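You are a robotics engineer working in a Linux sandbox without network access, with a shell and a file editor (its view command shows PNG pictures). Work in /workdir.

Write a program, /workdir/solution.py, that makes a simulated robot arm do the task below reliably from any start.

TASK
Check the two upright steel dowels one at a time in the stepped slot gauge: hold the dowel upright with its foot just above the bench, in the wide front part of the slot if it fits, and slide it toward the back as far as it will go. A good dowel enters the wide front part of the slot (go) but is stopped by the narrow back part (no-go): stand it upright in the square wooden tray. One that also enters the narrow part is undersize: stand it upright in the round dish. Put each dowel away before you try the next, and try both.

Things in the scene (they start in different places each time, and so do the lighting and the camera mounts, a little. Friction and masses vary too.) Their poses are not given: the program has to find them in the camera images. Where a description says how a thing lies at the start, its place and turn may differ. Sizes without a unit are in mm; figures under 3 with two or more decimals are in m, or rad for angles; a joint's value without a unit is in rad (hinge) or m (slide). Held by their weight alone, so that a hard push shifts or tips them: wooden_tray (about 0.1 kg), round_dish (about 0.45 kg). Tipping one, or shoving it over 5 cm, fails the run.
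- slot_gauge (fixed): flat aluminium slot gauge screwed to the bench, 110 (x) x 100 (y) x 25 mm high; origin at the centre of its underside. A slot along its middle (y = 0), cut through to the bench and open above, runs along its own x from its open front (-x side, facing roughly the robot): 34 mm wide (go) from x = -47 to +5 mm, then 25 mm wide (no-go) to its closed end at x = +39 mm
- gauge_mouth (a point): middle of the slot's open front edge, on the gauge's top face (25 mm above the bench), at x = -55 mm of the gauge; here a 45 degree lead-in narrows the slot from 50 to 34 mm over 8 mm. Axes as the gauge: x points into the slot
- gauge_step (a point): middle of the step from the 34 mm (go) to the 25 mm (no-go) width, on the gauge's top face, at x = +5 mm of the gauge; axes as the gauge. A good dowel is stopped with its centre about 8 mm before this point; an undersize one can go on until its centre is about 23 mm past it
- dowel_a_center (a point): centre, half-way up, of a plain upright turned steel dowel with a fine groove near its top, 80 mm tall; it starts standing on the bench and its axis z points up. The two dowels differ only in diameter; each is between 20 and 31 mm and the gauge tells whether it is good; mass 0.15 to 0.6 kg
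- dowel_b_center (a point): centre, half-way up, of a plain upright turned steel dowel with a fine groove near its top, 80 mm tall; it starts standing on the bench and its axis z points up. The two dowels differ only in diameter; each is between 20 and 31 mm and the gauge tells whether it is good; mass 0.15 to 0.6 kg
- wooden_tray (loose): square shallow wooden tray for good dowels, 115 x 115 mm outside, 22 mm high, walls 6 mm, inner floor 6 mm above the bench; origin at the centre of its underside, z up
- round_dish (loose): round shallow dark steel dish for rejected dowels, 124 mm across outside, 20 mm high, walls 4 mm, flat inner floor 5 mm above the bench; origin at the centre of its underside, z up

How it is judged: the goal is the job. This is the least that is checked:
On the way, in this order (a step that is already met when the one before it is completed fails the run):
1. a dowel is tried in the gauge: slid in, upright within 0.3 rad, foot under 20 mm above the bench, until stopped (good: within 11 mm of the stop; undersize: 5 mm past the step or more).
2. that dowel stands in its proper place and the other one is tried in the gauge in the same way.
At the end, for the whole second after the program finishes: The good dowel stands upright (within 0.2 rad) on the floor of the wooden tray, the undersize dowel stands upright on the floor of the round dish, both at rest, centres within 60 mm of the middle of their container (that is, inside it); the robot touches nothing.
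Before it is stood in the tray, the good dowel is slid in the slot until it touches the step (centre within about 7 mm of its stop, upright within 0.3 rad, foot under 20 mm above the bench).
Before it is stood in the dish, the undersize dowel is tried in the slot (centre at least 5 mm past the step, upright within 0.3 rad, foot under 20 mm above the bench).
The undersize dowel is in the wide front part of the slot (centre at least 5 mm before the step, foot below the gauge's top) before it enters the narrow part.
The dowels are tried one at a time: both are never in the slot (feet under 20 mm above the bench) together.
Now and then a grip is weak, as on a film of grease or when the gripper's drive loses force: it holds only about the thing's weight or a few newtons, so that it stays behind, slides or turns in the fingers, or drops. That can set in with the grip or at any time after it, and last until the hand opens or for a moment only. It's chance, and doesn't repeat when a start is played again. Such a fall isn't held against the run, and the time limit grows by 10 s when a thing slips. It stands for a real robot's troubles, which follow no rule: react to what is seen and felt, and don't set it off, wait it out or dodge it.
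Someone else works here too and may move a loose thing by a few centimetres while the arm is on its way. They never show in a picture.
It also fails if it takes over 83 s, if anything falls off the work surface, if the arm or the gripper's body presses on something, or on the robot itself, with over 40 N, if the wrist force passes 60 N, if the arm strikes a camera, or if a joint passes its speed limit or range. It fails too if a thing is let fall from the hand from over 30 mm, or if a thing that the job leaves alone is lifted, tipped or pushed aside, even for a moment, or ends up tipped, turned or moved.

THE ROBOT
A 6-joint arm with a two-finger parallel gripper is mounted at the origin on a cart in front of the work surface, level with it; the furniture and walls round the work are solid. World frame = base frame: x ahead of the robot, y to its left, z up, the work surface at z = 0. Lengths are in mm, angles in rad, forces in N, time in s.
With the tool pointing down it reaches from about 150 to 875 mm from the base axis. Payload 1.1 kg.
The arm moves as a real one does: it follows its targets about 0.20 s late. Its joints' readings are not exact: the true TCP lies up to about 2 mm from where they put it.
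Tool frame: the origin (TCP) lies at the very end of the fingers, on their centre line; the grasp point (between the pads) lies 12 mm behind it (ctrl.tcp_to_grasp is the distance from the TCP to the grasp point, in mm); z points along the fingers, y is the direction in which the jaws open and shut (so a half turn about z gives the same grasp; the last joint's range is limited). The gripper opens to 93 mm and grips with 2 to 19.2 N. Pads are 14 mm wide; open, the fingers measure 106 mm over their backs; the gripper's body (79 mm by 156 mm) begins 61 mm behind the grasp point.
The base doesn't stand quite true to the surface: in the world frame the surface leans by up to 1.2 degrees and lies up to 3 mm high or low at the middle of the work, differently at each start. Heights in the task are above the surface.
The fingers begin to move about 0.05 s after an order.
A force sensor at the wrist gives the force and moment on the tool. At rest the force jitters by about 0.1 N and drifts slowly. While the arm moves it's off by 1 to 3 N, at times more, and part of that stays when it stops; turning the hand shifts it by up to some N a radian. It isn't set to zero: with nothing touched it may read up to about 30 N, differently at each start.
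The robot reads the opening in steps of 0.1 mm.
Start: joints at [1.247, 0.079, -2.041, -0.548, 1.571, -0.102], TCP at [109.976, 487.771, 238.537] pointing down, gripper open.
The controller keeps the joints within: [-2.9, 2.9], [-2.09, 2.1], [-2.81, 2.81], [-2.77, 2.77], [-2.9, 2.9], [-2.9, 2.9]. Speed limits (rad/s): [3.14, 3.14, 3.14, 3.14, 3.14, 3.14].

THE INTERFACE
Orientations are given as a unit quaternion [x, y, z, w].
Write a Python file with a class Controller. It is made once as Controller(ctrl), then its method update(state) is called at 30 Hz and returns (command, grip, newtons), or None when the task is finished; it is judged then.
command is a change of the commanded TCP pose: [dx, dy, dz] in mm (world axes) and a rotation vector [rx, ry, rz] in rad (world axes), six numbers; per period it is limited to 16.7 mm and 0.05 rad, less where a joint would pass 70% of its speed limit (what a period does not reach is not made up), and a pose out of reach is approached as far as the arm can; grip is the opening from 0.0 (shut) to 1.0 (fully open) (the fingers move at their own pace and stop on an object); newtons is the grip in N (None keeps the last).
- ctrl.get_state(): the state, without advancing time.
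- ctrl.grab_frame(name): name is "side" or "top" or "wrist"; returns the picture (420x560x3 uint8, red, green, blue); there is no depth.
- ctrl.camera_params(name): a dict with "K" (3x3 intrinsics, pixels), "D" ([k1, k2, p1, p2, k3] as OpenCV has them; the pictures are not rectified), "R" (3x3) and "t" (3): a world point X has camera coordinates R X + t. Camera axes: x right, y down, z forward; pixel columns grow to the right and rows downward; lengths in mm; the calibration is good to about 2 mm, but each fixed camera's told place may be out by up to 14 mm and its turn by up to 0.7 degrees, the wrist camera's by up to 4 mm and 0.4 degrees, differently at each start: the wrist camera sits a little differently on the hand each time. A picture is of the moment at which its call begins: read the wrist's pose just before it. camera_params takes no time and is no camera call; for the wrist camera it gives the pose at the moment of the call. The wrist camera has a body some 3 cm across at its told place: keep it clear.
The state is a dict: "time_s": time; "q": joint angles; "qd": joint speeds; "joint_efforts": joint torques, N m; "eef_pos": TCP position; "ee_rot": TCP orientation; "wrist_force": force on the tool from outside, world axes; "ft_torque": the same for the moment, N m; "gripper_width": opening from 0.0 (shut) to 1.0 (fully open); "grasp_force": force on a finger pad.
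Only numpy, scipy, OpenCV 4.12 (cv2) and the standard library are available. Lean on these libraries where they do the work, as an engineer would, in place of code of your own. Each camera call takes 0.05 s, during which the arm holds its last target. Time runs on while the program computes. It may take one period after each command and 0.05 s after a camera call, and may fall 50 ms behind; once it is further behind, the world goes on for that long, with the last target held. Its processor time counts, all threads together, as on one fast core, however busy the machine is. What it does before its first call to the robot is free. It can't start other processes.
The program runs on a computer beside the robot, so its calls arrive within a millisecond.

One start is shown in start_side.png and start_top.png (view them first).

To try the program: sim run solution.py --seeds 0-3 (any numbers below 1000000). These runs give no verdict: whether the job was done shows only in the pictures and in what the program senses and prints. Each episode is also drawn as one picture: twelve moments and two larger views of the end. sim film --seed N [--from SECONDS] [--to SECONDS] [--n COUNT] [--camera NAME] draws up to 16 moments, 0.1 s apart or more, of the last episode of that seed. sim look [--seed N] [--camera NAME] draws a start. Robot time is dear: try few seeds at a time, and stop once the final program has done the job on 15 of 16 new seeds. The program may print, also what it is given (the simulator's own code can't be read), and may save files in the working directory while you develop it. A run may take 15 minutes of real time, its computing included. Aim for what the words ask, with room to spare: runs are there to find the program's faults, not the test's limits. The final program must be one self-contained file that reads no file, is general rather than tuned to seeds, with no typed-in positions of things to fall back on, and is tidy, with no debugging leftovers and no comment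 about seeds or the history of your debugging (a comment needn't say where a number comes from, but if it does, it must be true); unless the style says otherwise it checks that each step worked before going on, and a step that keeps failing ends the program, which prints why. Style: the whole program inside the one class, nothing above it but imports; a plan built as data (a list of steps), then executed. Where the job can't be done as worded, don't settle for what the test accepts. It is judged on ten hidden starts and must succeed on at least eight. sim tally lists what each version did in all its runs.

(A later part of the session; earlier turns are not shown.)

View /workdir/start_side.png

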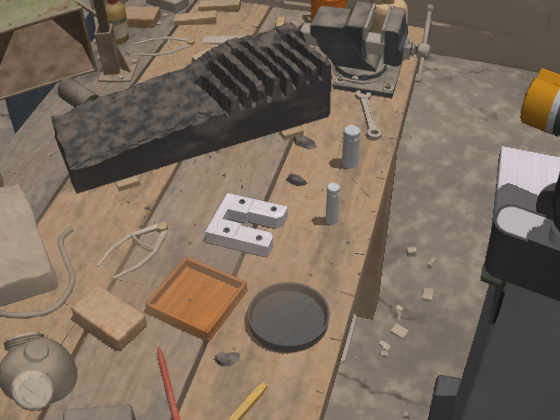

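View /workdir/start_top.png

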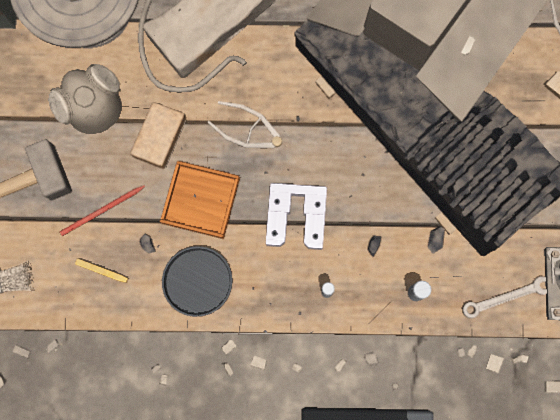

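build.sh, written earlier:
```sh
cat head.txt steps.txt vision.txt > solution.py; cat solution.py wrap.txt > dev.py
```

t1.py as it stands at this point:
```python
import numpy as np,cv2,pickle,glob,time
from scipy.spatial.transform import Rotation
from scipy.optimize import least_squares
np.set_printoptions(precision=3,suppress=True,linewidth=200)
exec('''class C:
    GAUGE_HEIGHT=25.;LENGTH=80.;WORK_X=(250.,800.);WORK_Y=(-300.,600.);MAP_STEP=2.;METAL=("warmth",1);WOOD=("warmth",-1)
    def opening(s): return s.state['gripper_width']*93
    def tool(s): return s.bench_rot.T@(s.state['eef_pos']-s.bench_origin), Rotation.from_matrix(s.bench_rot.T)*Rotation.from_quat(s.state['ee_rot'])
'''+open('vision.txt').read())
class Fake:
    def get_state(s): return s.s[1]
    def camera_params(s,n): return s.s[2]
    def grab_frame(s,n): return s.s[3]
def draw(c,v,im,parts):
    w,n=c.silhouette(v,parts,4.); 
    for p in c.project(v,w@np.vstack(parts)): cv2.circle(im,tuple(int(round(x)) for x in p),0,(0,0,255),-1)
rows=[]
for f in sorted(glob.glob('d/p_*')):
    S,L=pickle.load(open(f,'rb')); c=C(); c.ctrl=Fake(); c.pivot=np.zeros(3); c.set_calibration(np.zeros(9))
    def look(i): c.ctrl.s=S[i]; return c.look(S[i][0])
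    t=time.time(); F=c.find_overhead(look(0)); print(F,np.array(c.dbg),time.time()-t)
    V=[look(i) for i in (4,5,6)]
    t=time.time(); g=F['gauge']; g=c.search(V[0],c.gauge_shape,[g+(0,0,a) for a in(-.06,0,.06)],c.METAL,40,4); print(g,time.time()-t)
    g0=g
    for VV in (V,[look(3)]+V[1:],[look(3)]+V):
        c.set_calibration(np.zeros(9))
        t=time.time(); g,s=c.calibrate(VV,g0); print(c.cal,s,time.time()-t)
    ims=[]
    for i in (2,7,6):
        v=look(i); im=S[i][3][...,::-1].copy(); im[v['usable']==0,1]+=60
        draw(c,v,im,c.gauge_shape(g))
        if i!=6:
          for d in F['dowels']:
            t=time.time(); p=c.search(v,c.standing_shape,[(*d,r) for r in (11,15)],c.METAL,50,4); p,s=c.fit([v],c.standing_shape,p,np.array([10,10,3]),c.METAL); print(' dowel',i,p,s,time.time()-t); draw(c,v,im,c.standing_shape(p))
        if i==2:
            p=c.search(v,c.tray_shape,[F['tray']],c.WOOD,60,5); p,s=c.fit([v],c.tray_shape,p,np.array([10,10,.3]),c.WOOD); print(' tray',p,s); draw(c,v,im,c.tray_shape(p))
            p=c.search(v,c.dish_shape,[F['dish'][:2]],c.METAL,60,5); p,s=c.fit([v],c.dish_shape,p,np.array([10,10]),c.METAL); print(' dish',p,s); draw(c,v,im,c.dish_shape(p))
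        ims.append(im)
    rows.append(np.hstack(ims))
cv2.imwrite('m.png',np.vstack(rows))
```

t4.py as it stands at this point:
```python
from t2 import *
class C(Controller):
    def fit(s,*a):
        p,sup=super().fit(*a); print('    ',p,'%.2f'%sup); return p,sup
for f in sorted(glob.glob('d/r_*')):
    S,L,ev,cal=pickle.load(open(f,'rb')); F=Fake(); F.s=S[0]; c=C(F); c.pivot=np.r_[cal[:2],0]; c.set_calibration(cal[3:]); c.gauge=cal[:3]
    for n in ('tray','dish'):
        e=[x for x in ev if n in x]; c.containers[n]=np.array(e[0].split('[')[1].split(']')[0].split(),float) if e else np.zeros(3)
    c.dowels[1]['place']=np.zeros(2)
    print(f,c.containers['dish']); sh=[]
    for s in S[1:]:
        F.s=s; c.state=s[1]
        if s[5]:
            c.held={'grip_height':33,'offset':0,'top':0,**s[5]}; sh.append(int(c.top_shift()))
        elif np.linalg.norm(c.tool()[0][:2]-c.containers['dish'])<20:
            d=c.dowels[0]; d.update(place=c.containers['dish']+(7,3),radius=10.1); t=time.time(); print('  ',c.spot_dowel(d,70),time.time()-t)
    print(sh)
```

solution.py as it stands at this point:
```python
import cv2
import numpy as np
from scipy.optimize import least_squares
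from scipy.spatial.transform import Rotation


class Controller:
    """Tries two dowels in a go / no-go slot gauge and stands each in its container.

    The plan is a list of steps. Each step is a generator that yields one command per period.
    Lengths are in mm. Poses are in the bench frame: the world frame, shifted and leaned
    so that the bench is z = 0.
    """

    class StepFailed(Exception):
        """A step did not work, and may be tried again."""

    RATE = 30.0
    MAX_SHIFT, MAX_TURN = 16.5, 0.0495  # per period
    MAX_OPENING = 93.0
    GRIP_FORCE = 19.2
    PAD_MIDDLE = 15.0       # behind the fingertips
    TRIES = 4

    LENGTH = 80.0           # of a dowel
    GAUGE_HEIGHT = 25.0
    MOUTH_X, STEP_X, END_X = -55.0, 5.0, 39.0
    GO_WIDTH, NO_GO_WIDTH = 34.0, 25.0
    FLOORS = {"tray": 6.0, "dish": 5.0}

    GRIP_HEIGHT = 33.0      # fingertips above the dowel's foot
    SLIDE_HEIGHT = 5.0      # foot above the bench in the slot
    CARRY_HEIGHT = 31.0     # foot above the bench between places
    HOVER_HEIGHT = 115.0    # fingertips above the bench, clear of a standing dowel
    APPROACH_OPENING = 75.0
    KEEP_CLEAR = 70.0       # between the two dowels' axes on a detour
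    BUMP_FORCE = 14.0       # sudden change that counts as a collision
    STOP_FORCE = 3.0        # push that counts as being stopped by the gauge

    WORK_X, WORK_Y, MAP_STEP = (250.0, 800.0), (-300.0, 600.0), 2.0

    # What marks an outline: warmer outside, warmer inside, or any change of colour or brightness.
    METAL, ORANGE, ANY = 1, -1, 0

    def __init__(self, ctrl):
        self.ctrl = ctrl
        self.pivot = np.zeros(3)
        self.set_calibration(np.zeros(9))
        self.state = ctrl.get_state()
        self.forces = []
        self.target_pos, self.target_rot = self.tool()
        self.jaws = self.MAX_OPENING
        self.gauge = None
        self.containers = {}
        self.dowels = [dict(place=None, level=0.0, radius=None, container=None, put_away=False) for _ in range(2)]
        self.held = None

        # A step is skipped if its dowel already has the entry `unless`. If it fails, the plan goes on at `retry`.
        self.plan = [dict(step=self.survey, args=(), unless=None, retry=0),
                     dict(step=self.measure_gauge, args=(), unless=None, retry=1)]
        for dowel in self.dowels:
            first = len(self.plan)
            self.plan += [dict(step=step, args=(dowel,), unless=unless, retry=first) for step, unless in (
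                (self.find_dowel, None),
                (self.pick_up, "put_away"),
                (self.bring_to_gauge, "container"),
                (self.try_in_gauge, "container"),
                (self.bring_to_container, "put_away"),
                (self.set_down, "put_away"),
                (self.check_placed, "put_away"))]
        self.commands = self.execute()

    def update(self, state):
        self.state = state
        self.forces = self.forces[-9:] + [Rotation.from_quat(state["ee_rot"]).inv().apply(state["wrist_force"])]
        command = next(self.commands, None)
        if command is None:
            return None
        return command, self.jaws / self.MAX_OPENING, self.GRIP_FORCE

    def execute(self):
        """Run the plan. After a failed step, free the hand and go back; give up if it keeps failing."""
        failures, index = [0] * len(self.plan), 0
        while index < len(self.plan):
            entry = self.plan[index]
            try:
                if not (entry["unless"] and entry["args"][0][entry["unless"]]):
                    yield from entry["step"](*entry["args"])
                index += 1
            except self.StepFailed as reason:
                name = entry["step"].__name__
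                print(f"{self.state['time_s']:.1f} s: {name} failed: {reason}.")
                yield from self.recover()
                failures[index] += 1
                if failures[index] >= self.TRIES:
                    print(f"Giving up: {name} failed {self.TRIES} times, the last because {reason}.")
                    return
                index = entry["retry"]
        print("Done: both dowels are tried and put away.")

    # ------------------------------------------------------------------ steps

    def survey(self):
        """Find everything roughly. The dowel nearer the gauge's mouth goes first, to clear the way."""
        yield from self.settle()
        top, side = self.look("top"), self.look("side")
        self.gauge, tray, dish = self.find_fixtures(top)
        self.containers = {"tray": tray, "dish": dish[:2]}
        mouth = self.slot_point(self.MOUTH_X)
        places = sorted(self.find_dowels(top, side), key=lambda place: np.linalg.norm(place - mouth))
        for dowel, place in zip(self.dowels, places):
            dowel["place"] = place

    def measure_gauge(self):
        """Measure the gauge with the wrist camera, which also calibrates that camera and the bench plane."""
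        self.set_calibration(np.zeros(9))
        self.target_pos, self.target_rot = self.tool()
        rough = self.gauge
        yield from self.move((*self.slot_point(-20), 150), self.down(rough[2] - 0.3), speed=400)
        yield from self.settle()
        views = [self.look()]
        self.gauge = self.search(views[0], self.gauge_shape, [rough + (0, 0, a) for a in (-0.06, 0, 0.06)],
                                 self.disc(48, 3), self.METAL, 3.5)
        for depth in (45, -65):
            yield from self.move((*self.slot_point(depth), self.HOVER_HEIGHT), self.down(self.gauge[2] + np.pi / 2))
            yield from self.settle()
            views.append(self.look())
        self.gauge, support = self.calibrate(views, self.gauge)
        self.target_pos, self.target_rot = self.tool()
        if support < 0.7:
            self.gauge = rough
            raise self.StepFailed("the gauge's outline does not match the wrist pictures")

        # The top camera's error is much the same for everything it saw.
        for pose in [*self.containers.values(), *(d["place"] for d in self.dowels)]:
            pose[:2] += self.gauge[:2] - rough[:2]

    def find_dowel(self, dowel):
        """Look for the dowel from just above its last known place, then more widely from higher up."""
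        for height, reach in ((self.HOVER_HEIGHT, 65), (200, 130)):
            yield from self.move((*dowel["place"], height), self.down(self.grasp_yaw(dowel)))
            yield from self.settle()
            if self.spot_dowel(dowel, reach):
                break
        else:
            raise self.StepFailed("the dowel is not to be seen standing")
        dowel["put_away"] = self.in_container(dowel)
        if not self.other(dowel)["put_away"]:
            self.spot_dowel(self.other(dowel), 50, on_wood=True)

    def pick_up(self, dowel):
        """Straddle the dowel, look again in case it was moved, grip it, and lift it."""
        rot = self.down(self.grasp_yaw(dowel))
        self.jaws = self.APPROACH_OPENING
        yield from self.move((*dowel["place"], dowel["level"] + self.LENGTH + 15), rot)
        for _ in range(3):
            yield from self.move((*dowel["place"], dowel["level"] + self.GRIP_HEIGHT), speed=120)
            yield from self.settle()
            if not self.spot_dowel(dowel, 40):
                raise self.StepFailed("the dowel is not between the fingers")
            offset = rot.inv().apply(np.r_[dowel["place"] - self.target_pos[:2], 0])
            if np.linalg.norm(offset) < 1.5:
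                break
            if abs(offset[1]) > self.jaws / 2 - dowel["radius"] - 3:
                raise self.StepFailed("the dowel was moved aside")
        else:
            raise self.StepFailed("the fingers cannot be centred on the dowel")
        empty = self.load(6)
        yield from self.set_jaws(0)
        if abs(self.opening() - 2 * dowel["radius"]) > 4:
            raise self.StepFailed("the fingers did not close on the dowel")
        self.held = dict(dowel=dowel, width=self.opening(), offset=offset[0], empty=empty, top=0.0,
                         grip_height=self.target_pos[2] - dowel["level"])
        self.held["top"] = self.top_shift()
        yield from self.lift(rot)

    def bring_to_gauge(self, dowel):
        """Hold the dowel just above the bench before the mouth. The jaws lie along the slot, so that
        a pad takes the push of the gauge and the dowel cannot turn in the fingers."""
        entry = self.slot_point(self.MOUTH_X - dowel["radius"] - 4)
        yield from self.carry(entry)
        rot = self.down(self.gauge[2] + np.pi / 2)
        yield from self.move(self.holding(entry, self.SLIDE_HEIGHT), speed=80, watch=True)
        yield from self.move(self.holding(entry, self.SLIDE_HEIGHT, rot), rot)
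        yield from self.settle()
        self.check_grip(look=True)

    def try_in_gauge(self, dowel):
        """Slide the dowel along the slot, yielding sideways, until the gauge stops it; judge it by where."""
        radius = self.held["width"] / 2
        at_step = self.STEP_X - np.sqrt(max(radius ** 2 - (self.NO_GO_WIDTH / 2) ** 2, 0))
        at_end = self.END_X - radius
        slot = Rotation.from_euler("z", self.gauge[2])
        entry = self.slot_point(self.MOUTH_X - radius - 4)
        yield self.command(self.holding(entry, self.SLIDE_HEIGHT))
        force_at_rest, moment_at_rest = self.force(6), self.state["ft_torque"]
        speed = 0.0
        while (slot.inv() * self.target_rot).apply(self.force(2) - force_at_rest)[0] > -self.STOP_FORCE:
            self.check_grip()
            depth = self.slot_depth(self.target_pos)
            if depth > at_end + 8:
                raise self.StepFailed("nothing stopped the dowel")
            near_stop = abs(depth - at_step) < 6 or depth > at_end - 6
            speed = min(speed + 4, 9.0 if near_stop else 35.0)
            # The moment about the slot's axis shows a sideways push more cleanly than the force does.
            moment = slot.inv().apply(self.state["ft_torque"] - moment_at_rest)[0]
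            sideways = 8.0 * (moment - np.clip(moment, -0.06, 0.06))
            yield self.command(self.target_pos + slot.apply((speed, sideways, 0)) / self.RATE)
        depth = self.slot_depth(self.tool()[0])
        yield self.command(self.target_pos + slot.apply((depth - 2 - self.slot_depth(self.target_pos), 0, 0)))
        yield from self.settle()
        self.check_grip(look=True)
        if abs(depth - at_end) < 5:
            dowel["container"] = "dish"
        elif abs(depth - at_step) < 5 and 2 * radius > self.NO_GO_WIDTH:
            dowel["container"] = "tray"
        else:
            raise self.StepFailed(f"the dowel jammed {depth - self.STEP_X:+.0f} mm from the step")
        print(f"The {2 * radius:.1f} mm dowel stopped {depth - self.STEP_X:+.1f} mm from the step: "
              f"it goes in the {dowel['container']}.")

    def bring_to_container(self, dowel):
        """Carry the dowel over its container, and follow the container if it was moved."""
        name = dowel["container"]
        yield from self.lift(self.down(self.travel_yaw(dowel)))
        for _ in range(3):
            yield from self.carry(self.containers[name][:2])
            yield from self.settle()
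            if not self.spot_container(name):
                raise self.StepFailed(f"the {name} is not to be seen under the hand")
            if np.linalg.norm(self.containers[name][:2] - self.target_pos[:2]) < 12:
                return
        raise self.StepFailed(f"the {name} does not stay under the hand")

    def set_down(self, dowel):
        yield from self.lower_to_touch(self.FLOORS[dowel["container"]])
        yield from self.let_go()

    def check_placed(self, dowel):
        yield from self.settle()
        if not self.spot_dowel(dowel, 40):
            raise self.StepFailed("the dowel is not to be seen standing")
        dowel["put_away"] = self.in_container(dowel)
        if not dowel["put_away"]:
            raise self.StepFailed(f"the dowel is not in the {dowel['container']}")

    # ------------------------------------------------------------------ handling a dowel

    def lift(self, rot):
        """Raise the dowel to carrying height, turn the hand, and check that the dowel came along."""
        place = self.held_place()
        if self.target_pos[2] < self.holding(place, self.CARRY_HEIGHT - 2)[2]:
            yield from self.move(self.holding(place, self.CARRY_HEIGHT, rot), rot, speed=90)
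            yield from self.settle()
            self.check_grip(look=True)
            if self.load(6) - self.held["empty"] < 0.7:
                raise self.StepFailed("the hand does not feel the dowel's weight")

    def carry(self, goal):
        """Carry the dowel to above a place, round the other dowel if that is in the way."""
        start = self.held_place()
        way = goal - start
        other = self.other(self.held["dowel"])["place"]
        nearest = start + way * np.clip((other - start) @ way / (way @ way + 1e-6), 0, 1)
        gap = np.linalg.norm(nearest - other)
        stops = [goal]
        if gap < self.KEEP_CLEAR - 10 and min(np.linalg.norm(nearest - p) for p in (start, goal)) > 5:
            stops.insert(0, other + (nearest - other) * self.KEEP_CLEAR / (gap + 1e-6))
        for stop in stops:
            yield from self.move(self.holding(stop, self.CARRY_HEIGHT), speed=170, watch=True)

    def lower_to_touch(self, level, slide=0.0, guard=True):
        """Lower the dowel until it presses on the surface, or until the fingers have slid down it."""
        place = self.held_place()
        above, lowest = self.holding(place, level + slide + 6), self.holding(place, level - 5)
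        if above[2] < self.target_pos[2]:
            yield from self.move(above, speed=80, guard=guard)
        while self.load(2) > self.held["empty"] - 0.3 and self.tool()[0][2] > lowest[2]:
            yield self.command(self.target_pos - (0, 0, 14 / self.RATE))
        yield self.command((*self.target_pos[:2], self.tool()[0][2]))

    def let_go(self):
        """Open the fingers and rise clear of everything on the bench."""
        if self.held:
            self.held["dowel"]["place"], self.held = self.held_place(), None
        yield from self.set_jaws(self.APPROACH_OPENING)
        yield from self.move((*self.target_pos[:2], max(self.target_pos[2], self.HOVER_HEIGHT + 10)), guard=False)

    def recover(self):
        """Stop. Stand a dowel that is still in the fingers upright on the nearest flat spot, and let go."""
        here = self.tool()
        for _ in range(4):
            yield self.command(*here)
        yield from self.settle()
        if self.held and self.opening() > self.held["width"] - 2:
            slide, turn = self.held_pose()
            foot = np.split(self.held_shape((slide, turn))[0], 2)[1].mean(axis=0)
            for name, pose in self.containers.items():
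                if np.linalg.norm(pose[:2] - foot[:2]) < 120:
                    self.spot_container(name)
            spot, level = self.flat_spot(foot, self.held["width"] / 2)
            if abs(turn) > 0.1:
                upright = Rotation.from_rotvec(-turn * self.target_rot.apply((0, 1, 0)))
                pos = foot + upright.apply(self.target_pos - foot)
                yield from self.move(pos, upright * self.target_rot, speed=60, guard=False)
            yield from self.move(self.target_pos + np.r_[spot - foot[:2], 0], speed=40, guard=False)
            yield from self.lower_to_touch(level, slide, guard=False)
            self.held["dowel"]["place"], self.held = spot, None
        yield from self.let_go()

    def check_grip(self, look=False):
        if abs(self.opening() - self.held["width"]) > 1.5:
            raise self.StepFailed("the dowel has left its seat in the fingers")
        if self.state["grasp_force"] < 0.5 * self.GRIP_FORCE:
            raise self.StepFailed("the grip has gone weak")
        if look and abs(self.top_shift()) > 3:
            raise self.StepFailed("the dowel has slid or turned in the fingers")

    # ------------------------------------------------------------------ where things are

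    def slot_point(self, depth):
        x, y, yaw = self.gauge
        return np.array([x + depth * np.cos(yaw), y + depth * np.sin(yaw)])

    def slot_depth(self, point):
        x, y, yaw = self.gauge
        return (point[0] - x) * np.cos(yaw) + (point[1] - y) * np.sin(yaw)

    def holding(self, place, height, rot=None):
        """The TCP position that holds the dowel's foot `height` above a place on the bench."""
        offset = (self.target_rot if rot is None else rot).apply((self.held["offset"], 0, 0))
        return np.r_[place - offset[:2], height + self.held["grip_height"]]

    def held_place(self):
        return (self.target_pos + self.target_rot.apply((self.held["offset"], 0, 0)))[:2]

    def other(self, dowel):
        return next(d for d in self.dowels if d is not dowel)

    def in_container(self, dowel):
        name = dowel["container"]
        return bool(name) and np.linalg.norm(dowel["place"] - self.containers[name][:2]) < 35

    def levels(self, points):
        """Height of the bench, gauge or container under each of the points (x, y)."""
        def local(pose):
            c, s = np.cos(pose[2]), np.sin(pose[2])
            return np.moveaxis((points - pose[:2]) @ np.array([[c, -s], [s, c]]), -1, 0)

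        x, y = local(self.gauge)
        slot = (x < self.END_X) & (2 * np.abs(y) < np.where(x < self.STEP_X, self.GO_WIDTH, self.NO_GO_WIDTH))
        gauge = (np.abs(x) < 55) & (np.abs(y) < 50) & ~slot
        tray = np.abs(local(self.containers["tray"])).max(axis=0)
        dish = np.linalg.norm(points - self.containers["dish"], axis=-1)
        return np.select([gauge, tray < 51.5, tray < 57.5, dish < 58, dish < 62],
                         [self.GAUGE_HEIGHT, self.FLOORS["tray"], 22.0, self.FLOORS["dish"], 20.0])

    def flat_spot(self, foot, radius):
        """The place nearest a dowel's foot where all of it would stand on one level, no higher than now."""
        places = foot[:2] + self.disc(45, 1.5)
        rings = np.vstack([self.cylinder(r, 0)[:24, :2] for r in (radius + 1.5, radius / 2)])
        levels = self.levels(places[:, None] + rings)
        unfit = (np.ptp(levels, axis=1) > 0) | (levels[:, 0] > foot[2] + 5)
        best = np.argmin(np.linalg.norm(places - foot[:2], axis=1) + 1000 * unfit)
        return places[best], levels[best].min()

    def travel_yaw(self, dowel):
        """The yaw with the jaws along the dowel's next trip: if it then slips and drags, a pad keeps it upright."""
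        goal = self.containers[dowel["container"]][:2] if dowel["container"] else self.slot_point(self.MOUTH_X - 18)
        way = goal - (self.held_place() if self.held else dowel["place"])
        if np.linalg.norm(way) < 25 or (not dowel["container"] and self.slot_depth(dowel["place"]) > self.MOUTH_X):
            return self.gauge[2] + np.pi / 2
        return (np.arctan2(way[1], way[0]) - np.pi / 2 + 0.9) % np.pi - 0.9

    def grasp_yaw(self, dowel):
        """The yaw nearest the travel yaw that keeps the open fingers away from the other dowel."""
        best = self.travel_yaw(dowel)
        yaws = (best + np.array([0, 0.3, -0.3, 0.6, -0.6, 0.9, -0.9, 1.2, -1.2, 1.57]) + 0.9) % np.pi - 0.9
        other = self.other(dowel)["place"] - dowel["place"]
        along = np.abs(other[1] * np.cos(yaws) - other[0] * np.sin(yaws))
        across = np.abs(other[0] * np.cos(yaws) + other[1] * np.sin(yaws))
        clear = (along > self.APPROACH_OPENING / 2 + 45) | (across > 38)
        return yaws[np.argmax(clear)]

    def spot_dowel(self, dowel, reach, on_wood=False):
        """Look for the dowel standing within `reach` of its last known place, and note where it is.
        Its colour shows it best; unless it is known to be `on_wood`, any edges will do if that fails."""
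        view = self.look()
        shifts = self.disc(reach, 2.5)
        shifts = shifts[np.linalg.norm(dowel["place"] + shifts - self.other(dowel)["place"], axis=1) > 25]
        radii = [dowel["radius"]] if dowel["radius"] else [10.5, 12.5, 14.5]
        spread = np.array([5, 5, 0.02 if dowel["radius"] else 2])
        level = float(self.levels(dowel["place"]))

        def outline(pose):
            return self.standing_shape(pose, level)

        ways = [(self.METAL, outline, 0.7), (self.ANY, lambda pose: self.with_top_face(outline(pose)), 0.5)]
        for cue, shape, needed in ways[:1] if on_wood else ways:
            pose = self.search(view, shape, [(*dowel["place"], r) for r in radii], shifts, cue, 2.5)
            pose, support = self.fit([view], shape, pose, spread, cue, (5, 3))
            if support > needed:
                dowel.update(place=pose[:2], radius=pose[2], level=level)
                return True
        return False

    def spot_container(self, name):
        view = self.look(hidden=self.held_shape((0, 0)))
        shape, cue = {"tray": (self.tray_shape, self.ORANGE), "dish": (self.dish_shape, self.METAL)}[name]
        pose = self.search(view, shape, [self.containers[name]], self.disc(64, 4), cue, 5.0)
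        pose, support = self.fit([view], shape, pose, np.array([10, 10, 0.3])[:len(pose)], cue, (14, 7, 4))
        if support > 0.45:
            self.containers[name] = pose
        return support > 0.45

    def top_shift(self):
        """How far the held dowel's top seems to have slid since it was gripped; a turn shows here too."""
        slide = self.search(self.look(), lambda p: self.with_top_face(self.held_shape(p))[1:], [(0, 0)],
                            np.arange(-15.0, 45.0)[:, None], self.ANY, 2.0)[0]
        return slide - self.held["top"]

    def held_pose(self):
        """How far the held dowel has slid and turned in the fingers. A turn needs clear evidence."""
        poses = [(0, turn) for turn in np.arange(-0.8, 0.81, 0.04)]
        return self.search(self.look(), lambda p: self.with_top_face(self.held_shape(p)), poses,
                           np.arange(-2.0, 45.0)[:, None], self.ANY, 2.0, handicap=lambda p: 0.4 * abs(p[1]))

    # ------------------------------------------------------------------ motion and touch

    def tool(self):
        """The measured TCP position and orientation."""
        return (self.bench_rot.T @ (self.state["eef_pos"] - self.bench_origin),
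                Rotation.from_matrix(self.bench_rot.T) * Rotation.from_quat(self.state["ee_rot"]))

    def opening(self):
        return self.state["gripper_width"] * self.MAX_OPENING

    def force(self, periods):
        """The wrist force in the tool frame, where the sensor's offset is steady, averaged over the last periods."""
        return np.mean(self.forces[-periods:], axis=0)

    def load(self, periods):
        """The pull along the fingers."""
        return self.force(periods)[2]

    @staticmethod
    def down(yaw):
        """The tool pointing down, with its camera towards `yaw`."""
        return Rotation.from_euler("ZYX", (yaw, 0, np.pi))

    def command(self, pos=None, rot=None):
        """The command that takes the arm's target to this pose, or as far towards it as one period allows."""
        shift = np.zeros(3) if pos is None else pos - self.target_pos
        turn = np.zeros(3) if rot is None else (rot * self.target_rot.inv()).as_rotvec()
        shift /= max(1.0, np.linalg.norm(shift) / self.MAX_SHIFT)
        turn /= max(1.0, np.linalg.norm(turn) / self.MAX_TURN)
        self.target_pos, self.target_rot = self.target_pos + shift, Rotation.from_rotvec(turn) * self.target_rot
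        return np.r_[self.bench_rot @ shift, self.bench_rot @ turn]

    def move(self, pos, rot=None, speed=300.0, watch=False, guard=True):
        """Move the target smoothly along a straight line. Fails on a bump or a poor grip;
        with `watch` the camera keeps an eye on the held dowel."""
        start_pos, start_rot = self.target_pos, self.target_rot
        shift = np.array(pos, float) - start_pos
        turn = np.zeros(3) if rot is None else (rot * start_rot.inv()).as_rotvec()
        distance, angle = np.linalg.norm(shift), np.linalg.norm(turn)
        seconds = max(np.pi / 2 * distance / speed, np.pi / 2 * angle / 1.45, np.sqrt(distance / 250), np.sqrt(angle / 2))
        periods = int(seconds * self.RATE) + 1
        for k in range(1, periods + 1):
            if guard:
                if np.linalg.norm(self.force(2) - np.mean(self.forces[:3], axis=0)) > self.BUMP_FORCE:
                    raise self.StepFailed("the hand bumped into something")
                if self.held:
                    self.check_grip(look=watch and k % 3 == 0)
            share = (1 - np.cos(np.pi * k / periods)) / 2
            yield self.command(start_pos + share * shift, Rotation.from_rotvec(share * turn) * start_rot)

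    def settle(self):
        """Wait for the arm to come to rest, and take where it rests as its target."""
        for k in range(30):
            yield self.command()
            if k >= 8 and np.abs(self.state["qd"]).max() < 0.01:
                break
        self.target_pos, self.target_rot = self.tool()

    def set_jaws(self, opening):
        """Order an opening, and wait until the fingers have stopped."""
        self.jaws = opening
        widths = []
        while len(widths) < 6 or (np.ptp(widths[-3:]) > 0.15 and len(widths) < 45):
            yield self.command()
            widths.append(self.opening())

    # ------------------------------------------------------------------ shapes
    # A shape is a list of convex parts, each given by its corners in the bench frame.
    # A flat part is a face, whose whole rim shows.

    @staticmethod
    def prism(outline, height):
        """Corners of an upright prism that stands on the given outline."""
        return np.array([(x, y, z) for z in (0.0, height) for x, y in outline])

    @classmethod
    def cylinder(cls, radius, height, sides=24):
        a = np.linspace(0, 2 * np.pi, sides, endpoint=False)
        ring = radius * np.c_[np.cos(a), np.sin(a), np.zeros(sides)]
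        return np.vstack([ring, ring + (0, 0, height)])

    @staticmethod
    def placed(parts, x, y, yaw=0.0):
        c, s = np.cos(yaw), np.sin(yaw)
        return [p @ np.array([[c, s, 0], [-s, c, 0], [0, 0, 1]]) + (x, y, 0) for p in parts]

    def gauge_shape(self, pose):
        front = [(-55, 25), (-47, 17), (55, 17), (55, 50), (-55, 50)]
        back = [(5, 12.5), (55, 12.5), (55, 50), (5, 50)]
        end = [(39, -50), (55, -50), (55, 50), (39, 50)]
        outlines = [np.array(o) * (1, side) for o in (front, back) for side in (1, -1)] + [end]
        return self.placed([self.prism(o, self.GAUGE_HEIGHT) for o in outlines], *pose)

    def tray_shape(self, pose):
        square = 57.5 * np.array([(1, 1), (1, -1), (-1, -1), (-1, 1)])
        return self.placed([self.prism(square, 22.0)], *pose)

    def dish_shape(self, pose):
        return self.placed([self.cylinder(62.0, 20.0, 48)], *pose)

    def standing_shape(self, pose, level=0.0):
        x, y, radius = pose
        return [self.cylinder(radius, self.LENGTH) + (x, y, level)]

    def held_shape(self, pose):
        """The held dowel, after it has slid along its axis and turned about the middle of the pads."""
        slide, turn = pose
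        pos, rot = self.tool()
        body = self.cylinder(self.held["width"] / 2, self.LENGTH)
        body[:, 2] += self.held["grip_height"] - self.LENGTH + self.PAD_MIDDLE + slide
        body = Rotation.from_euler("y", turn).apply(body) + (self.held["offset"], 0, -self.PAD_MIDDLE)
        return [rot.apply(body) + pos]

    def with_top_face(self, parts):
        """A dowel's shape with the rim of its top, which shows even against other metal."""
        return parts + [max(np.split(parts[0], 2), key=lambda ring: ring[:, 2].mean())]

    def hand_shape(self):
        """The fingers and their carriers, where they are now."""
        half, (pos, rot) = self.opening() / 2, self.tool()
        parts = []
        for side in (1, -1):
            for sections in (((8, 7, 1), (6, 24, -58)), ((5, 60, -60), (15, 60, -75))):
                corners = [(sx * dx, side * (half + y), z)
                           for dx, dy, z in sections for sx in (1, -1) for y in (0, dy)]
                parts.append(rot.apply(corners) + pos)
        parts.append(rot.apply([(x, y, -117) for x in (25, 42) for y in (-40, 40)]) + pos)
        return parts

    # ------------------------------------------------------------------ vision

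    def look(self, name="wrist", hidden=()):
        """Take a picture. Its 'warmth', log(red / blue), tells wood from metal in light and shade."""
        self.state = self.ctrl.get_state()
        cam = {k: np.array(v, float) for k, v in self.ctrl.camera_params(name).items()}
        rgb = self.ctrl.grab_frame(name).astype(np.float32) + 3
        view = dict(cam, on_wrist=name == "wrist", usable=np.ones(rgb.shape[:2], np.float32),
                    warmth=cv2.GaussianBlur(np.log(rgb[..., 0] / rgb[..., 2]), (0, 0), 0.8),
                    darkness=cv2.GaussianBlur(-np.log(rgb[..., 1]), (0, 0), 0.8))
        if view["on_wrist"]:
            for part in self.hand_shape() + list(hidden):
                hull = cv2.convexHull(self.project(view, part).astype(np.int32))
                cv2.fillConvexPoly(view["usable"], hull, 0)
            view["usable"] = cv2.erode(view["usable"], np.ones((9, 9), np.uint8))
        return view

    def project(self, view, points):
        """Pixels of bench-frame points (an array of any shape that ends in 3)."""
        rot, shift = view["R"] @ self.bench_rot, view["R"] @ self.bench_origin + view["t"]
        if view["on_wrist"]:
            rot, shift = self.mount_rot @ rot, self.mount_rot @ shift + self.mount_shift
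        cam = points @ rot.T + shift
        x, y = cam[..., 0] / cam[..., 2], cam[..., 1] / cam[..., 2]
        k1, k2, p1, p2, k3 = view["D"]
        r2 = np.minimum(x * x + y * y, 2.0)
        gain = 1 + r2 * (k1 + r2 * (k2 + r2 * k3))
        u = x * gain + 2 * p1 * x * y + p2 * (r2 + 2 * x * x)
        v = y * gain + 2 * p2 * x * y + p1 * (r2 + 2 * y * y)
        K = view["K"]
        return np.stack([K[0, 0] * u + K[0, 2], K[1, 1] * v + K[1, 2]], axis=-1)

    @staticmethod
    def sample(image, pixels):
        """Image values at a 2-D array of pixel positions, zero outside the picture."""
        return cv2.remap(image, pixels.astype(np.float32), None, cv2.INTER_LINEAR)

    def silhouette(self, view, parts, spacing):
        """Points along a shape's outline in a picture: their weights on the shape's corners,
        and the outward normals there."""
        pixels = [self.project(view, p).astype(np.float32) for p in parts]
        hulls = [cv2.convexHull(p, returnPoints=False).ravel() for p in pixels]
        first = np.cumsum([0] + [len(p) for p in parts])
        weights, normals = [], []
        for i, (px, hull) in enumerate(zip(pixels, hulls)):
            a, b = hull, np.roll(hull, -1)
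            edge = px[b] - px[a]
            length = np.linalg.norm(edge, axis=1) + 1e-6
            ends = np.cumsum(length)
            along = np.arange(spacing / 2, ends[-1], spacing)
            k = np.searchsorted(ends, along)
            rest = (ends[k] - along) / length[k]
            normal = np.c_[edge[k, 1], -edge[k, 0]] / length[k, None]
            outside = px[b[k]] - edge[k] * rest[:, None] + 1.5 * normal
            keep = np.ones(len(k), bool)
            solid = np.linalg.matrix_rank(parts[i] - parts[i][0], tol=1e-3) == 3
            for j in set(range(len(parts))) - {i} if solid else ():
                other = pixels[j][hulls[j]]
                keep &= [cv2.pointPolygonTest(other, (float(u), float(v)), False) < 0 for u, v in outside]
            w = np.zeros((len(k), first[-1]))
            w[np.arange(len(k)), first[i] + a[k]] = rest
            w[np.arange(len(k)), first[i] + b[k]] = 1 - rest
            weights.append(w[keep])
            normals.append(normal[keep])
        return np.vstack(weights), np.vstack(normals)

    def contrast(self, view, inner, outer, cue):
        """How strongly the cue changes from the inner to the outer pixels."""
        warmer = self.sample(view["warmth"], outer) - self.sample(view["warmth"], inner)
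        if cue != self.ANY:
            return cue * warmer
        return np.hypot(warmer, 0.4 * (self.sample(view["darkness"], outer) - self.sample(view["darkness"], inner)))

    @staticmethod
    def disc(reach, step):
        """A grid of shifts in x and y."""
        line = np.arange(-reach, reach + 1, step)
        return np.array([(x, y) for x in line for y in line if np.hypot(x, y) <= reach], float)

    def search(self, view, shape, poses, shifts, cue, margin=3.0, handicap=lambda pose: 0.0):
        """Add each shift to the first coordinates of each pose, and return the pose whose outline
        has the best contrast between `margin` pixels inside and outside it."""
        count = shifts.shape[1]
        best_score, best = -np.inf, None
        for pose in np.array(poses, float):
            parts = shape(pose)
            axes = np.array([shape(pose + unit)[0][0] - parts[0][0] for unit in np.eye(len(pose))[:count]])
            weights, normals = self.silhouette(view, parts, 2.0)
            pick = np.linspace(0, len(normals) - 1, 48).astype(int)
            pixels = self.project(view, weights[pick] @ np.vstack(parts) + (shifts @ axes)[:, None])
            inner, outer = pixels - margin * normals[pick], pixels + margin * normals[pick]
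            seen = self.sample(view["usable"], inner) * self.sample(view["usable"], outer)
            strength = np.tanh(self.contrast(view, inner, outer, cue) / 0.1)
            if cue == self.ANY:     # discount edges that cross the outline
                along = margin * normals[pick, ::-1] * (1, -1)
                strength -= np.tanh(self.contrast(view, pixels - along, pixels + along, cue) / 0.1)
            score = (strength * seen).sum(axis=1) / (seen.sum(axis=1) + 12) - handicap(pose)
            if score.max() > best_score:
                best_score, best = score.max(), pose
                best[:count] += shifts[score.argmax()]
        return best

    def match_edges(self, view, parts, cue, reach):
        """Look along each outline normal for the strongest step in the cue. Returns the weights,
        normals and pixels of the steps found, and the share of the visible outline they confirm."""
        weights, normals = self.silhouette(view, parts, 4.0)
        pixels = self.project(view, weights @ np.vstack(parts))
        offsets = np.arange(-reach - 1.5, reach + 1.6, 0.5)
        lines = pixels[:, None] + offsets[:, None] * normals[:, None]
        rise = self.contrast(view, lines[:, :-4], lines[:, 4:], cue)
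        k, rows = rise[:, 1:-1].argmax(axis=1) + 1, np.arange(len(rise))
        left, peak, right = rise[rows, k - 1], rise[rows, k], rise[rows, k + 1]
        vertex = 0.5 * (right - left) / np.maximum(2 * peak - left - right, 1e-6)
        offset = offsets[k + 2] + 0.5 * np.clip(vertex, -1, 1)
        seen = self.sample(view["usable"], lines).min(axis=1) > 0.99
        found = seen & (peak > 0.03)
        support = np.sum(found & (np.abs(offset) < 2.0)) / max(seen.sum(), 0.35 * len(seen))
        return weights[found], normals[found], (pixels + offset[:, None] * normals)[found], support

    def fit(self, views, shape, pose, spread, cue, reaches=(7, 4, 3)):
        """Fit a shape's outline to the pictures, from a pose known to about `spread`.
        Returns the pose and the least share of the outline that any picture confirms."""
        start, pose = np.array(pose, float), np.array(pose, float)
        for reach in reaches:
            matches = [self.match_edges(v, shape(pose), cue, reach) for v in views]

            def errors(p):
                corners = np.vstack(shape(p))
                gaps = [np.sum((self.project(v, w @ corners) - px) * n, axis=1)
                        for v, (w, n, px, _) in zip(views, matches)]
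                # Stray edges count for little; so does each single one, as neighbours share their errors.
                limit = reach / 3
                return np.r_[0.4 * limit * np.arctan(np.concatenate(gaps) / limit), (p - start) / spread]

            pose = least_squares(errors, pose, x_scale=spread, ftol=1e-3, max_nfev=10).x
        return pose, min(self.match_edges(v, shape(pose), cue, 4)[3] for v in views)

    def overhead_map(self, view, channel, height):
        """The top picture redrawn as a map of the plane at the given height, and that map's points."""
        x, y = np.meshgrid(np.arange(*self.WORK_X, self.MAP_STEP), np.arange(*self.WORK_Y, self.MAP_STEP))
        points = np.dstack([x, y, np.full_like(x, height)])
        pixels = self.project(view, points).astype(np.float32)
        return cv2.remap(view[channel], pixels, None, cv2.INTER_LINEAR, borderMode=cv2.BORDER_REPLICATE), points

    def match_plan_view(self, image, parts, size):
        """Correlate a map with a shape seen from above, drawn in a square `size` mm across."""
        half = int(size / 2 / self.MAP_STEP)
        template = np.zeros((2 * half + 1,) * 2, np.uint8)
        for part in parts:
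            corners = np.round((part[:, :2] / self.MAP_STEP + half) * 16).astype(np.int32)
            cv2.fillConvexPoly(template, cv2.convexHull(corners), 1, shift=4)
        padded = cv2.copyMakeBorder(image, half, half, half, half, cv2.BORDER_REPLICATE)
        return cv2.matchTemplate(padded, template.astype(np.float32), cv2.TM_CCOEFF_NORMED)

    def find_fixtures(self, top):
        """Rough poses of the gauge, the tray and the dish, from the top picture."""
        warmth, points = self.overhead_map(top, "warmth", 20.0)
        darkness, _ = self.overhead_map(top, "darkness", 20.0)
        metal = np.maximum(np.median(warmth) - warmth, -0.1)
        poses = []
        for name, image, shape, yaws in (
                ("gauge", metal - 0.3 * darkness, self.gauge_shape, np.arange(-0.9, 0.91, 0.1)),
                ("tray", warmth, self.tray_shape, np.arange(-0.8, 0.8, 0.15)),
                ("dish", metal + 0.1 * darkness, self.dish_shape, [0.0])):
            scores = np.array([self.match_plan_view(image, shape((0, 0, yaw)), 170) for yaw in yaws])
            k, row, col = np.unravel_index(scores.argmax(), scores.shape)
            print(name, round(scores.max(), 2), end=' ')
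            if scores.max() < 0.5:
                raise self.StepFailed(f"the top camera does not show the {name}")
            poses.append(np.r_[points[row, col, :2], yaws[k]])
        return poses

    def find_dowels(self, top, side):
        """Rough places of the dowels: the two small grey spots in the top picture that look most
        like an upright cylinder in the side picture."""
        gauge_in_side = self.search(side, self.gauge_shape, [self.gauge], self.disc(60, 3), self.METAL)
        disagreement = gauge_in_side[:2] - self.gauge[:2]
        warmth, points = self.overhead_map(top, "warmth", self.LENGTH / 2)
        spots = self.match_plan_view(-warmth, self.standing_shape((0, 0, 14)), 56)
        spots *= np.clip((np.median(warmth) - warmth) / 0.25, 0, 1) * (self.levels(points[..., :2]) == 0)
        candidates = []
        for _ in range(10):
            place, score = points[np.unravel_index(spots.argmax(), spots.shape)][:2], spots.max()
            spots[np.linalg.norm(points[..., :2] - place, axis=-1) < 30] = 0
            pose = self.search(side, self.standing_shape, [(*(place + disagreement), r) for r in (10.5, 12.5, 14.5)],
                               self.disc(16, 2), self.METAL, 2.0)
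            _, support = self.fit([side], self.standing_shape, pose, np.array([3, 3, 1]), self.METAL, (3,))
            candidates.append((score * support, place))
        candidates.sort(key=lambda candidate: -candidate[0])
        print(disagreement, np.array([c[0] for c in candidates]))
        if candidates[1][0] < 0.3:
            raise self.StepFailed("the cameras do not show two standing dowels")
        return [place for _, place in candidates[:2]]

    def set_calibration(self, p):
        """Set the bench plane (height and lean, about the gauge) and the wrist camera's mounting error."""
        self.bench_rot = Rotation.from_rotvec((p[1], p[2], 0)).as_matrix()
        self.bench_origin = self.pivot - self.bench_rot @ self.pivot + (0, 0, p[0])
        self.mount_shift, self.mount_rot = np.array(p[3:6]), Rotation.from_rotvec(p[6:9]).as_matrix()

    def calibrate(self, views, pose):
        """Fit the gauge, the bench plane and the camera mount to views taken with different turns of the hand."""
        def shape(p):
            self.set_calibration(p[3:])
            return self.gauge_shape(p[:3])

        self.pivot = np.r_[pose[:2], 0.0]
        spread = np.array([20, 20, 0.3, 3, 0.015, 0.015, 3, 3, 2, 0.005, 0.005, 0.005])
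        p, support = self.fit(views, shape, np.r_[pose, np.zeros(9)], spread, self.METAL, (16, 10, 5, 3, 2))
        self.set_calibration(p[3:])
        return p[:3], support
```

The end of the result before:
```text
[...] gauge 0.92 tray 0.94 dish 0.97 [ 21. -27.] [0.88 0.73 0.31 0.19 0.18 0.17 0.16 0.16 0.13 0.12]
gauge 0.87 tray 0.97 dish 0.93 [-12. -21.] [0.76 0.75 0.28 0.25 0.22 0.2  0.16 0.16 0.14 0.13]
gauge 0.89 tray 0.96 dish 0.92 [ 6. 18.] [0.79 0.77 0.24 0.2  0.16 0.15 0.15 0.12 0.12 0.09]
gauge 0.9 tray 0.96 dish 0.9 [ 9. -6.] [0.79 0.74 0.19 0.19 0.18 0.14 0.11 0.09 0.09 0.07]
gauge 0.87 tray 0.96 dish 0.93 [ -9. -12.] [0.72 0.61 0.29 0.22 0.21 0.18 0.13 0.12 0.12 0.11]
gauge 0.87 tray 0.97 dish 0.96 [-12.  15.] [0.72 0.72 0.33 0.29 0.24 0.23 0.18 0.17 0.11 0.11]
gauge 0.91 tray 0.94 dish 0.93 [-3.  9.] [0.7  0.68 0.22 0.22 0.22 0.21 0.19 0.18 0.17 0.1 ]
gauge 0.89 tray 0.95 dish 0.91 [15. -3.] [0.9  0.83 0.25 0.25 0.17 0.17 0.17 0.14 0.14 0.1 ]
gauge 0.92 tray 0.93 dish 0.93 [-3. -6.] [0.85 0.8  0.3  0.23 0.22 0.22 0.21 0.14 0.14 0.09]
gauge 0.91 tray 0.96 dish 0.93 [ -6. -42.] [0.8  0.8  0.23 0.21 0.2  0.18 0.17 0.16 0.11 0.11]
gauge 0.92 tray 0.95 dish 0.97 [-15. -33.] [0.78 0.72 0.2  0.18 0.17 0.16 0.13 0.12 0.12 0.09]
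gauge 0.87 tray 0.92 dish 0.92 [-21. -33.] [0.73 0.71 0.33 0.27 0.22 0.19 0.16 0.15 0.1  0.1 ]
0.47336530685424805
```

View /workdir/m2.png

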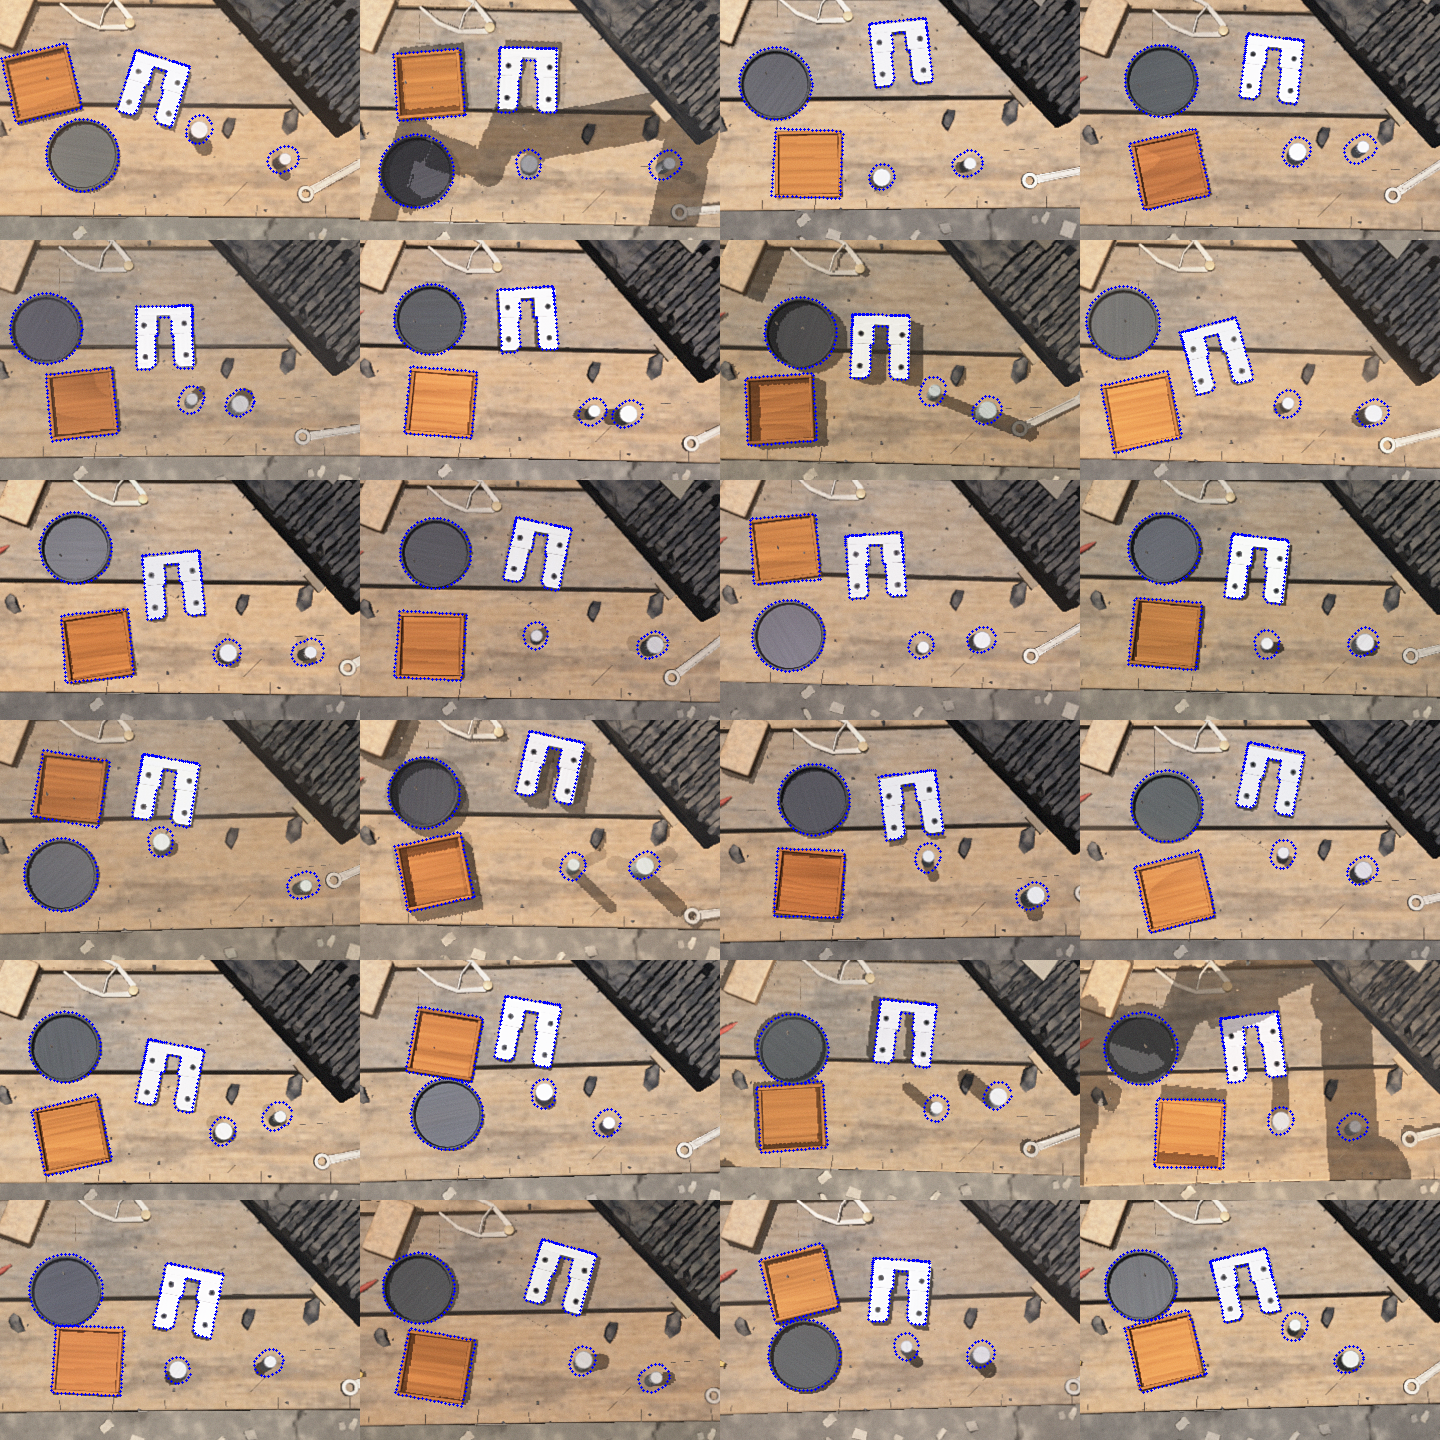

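```bash
cd /workdir; python3 - <<'E'
s=open('vision.txt').read()
s=s.replace("            print(name, round(scores.max(), 2), end=' ')\n","").replace("        print(disagreement, np.array([c[0] for c in candidates]))\n","")
s=s.replace("self.disc(60, 3), self.METAL)","self.disc(75, 3), self.METAL)")
s=s.replace("[(*(place + disagreement), r) for r in (10.5, 12.5, 14.5)]","[(*(place + disagreement), r) for r in self.RADII]")
open('vision.txt','w').write(s)
s=open('steps.txt').read()
s=s.replace("self.disc(48, 3)","self.disc(54, 3)")
s=s.replace('''        radii = [dowel["radius"]] if dowel["radius"] else [10.5, 12.5, 14.5]
        spread = np.array([5, 5, 0.02 if dowel["radius"] else 2])
''','''        radii = [dowel["radius"]] if dowel["gripped"] else self.RADII
        spread = np.array([5, 5, 0.02 if dowel["gripped"] else 2])
''')
s=s.replace('''        self.held = dict(dowel''','''        dowel["gripped"] = True
        self.held = dict(dowel''')
open('steps.txt','w').write(s)
s=open('head.txt').read()
s=s.replace("radius=None, container=None, put_away=False) for _ in range(2)]","radius=None, gripped=False, container=None, put_away=False)\n                       for _ in range(2)]")
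s=s.replace("    GAUGE_HEIGHT =","    RADII = (10.5, 12.5, 14.5)  # sizes of dowel to look for\n    GAUGE_HEIGHT =")
open('head.txt','w').write(s)
s=open('wrap.txt').read()
s=s.replace("    def fit(s,","    def flat_spot(s,foot,r):\n        o=super().flat_spot(foot,r); print('   foot',foot,'spot',o); return o\n    def held_pose(s):\n        o=super().held_pose(); print('   pose',o); return o\n    def fit(s,")
open('wrap.txt','w').write(s)
E
sh build.sh; rm -f d/r_* d/s_*; for s in 101 106 111 122; do sim run dev.py --seeds $s > o$s.txt & done; wait; cat o1*.txt; rm o1*.txt
echo '[[[0,"wall",100,99],[1,"wall",100,99]]]' > inject.json; sim run dev.py --seeds 19
echo '[[[0,"out",20,0.1],[1,"gauge",45,0.15]]]' > inject.json; sim run dev.py --seeds 20; rm inject.json
```

```text
seed 101: ran (53.38 s, 1.03 s of it while the program computed)
  peaks (forces smoothed over 0.04 s; joint_speed as a share of its limit): {'wrist_N': 5.74, 'joint_speed': 0.46}
  printed:
    The 20.5 mm dowel stopped +23.1 mm from the step: it goes in the dish.
    The 29.5 mm dowel stopped -8.5 mm from the step: it goes in the tray.
    Done: both dowels are tried and put away.
    key 147855
seed 101 drawn, picture: /workdir/pics/film_50_101.png
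1 run
seed 106: ran (65.18 s, 0.92 s of it while the program computed)
  peaks (forces smoothed over 0.04 s; joint_speed as a share of its limit): {'wrist_N': 6.33, 'joint_speed': 0.45}
  printed:
    11.5 s: pick_up failed: the dowel has slid or turned in the fingers.
       pose [29.  0.]
       foot [445.728 154.413   1.486] spot (array([445.728, 154.413]), np.float64(0.0))
    17.6 s: bring_to_gauge failed: the dowel has slid or turned in the fingers.
       pose [3. 0.]
       foot [465.331 155.349  28.681] spot (array([465.331, 155.349]), np.float64(0.0))
    The 29.5 mm dowel stopped -8.9 mm from the step: it goes in the tray.
    The 20.5 mm dowel stopped +23.3 mm from the step: it goes in the dish.
    Done: both dowels are tried and put away.
    key 134835
seed 106 drawn, picture: /workdir/pics/film_49_106.png
1 run
seed 111: ran (51.28 s, 1.18 s of it while the program computed)
  peaks (forces smoothed over 0.04 s; joint_speed as a share of its limit): {'wrist_N': 5.99, 'joint_speed': 0.46}
  printed:
    The 29.5 mm dowel stopped -8.5 mm from the step: it goes in the tray.
    The 20.5 mm dowel stopped +23.3 mm from the step: it goes in the dish.
    Done: both dowels are tried and put away.
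    key 189805
seed 111 drawn, picture: /workdir/pics/film_52_111.png
1 run
seed 122: ran (52.38 s, 1.16 s of it while the program computed)
  peaks (forces smoothed over 0.04 s; joint_speed as a share of its limit): {'wrist_N': 5.15, 'joint_speed': 0.46}; upsets: ['dowel_a was moved 25 mm at 25.7 s']
  printed:
    The 29.5 mm dowel stopped -8.8 mm from the step: it goes in the tray.
    The 20.5 mm dowel stopped +23.2 mm from the step: it goes in the dish.
    Done: both dowels are tried and put away.
    key 163863
seed 122 drawn, picture: /workdir/pics/film_51_122.png
1 run
seed 19: ran (64.27 s, 1.2 s of it while the program computed)
  peaks (forces smoothed over 0.04 s; joint_speed as a share of its limit): {'wrist_N': 5.92, 'joint_speed': 0.47}
  printed:
    inject [[0, 'wall', 100, 99], [1, 'wall', 100, 99]]
    The 29.5 mm dowel stopped -8.8 mm from the step: it goes in the tray.
    22.14 INJECT [0, 'wall', 100, 99]
    22.4 s: bring_to_container failed: the dowel has slid or turned in the fingers.
       pose [8. 0.]
       foot [578.188 309.636  24.234] spot (array([578.188, 302.136]), np.float64(0.0))
    The 20.5 mm dowel stopped +23.3 mm from the step: it goes in the dish.
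    52.23 INJECT [1, 'wall', 100, 99]
    52.4 s: bring_to_container failed: the dowel has slid or turned in the fingers.
       pose [29.  0.]
       foot [492.824 293.477   2.85 ] spot (array([492.824, 293.477]), np.float64(0.0))
    Done: both dowels are tried and put away.
    key 189954
seed 19 drawn, picture: /workdir/pics/film_53_19.png
1 run
seed 20: ran (37.28 s, 0.74 s of it while the program computed)
  peaks (forces smoothed over 0.04 s; joint_speed as a share of its limit): {'wrist_N': 10.56, 'joint_speed': 0.45}; upsets: ['dowel_a was moved 26 mm at 2.2 s']
  printed:
    inject [[0, 'out', 20, 0.1], [1, 'gauge', 45, 0.15]]
    12.30 INJECT [0, 'out', 20, 0.1]
    The 29.5 mm dowel stopped -9.0 mm from the step: it goes in the tray.
    21.8 s: bring_to_container failed: the dowel has slid or turned in the fingers.
       pose [4. 0.]
       foot [467.494 262.535  27.154] spot (array([464.494, 268.535]), np.float64(6.0))
    25.9 s: find_dowel failed: the dowel is not to be seen standing.
    28.9 s: find_dowel failed: the dowel is not to be seen standing.
    31.9 s: find_dowel failed: the dowel is not to be seen standing.
    35.0 s: find_dowel failed: the dowel is not to be seen standing.
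    Giving up: find_dowel failed 4 times, the last because the dowel is not to be seen standing.
    key 152687
seed 20 drawn, picture: /workdir/pics/film_54_20.png
1 run
```

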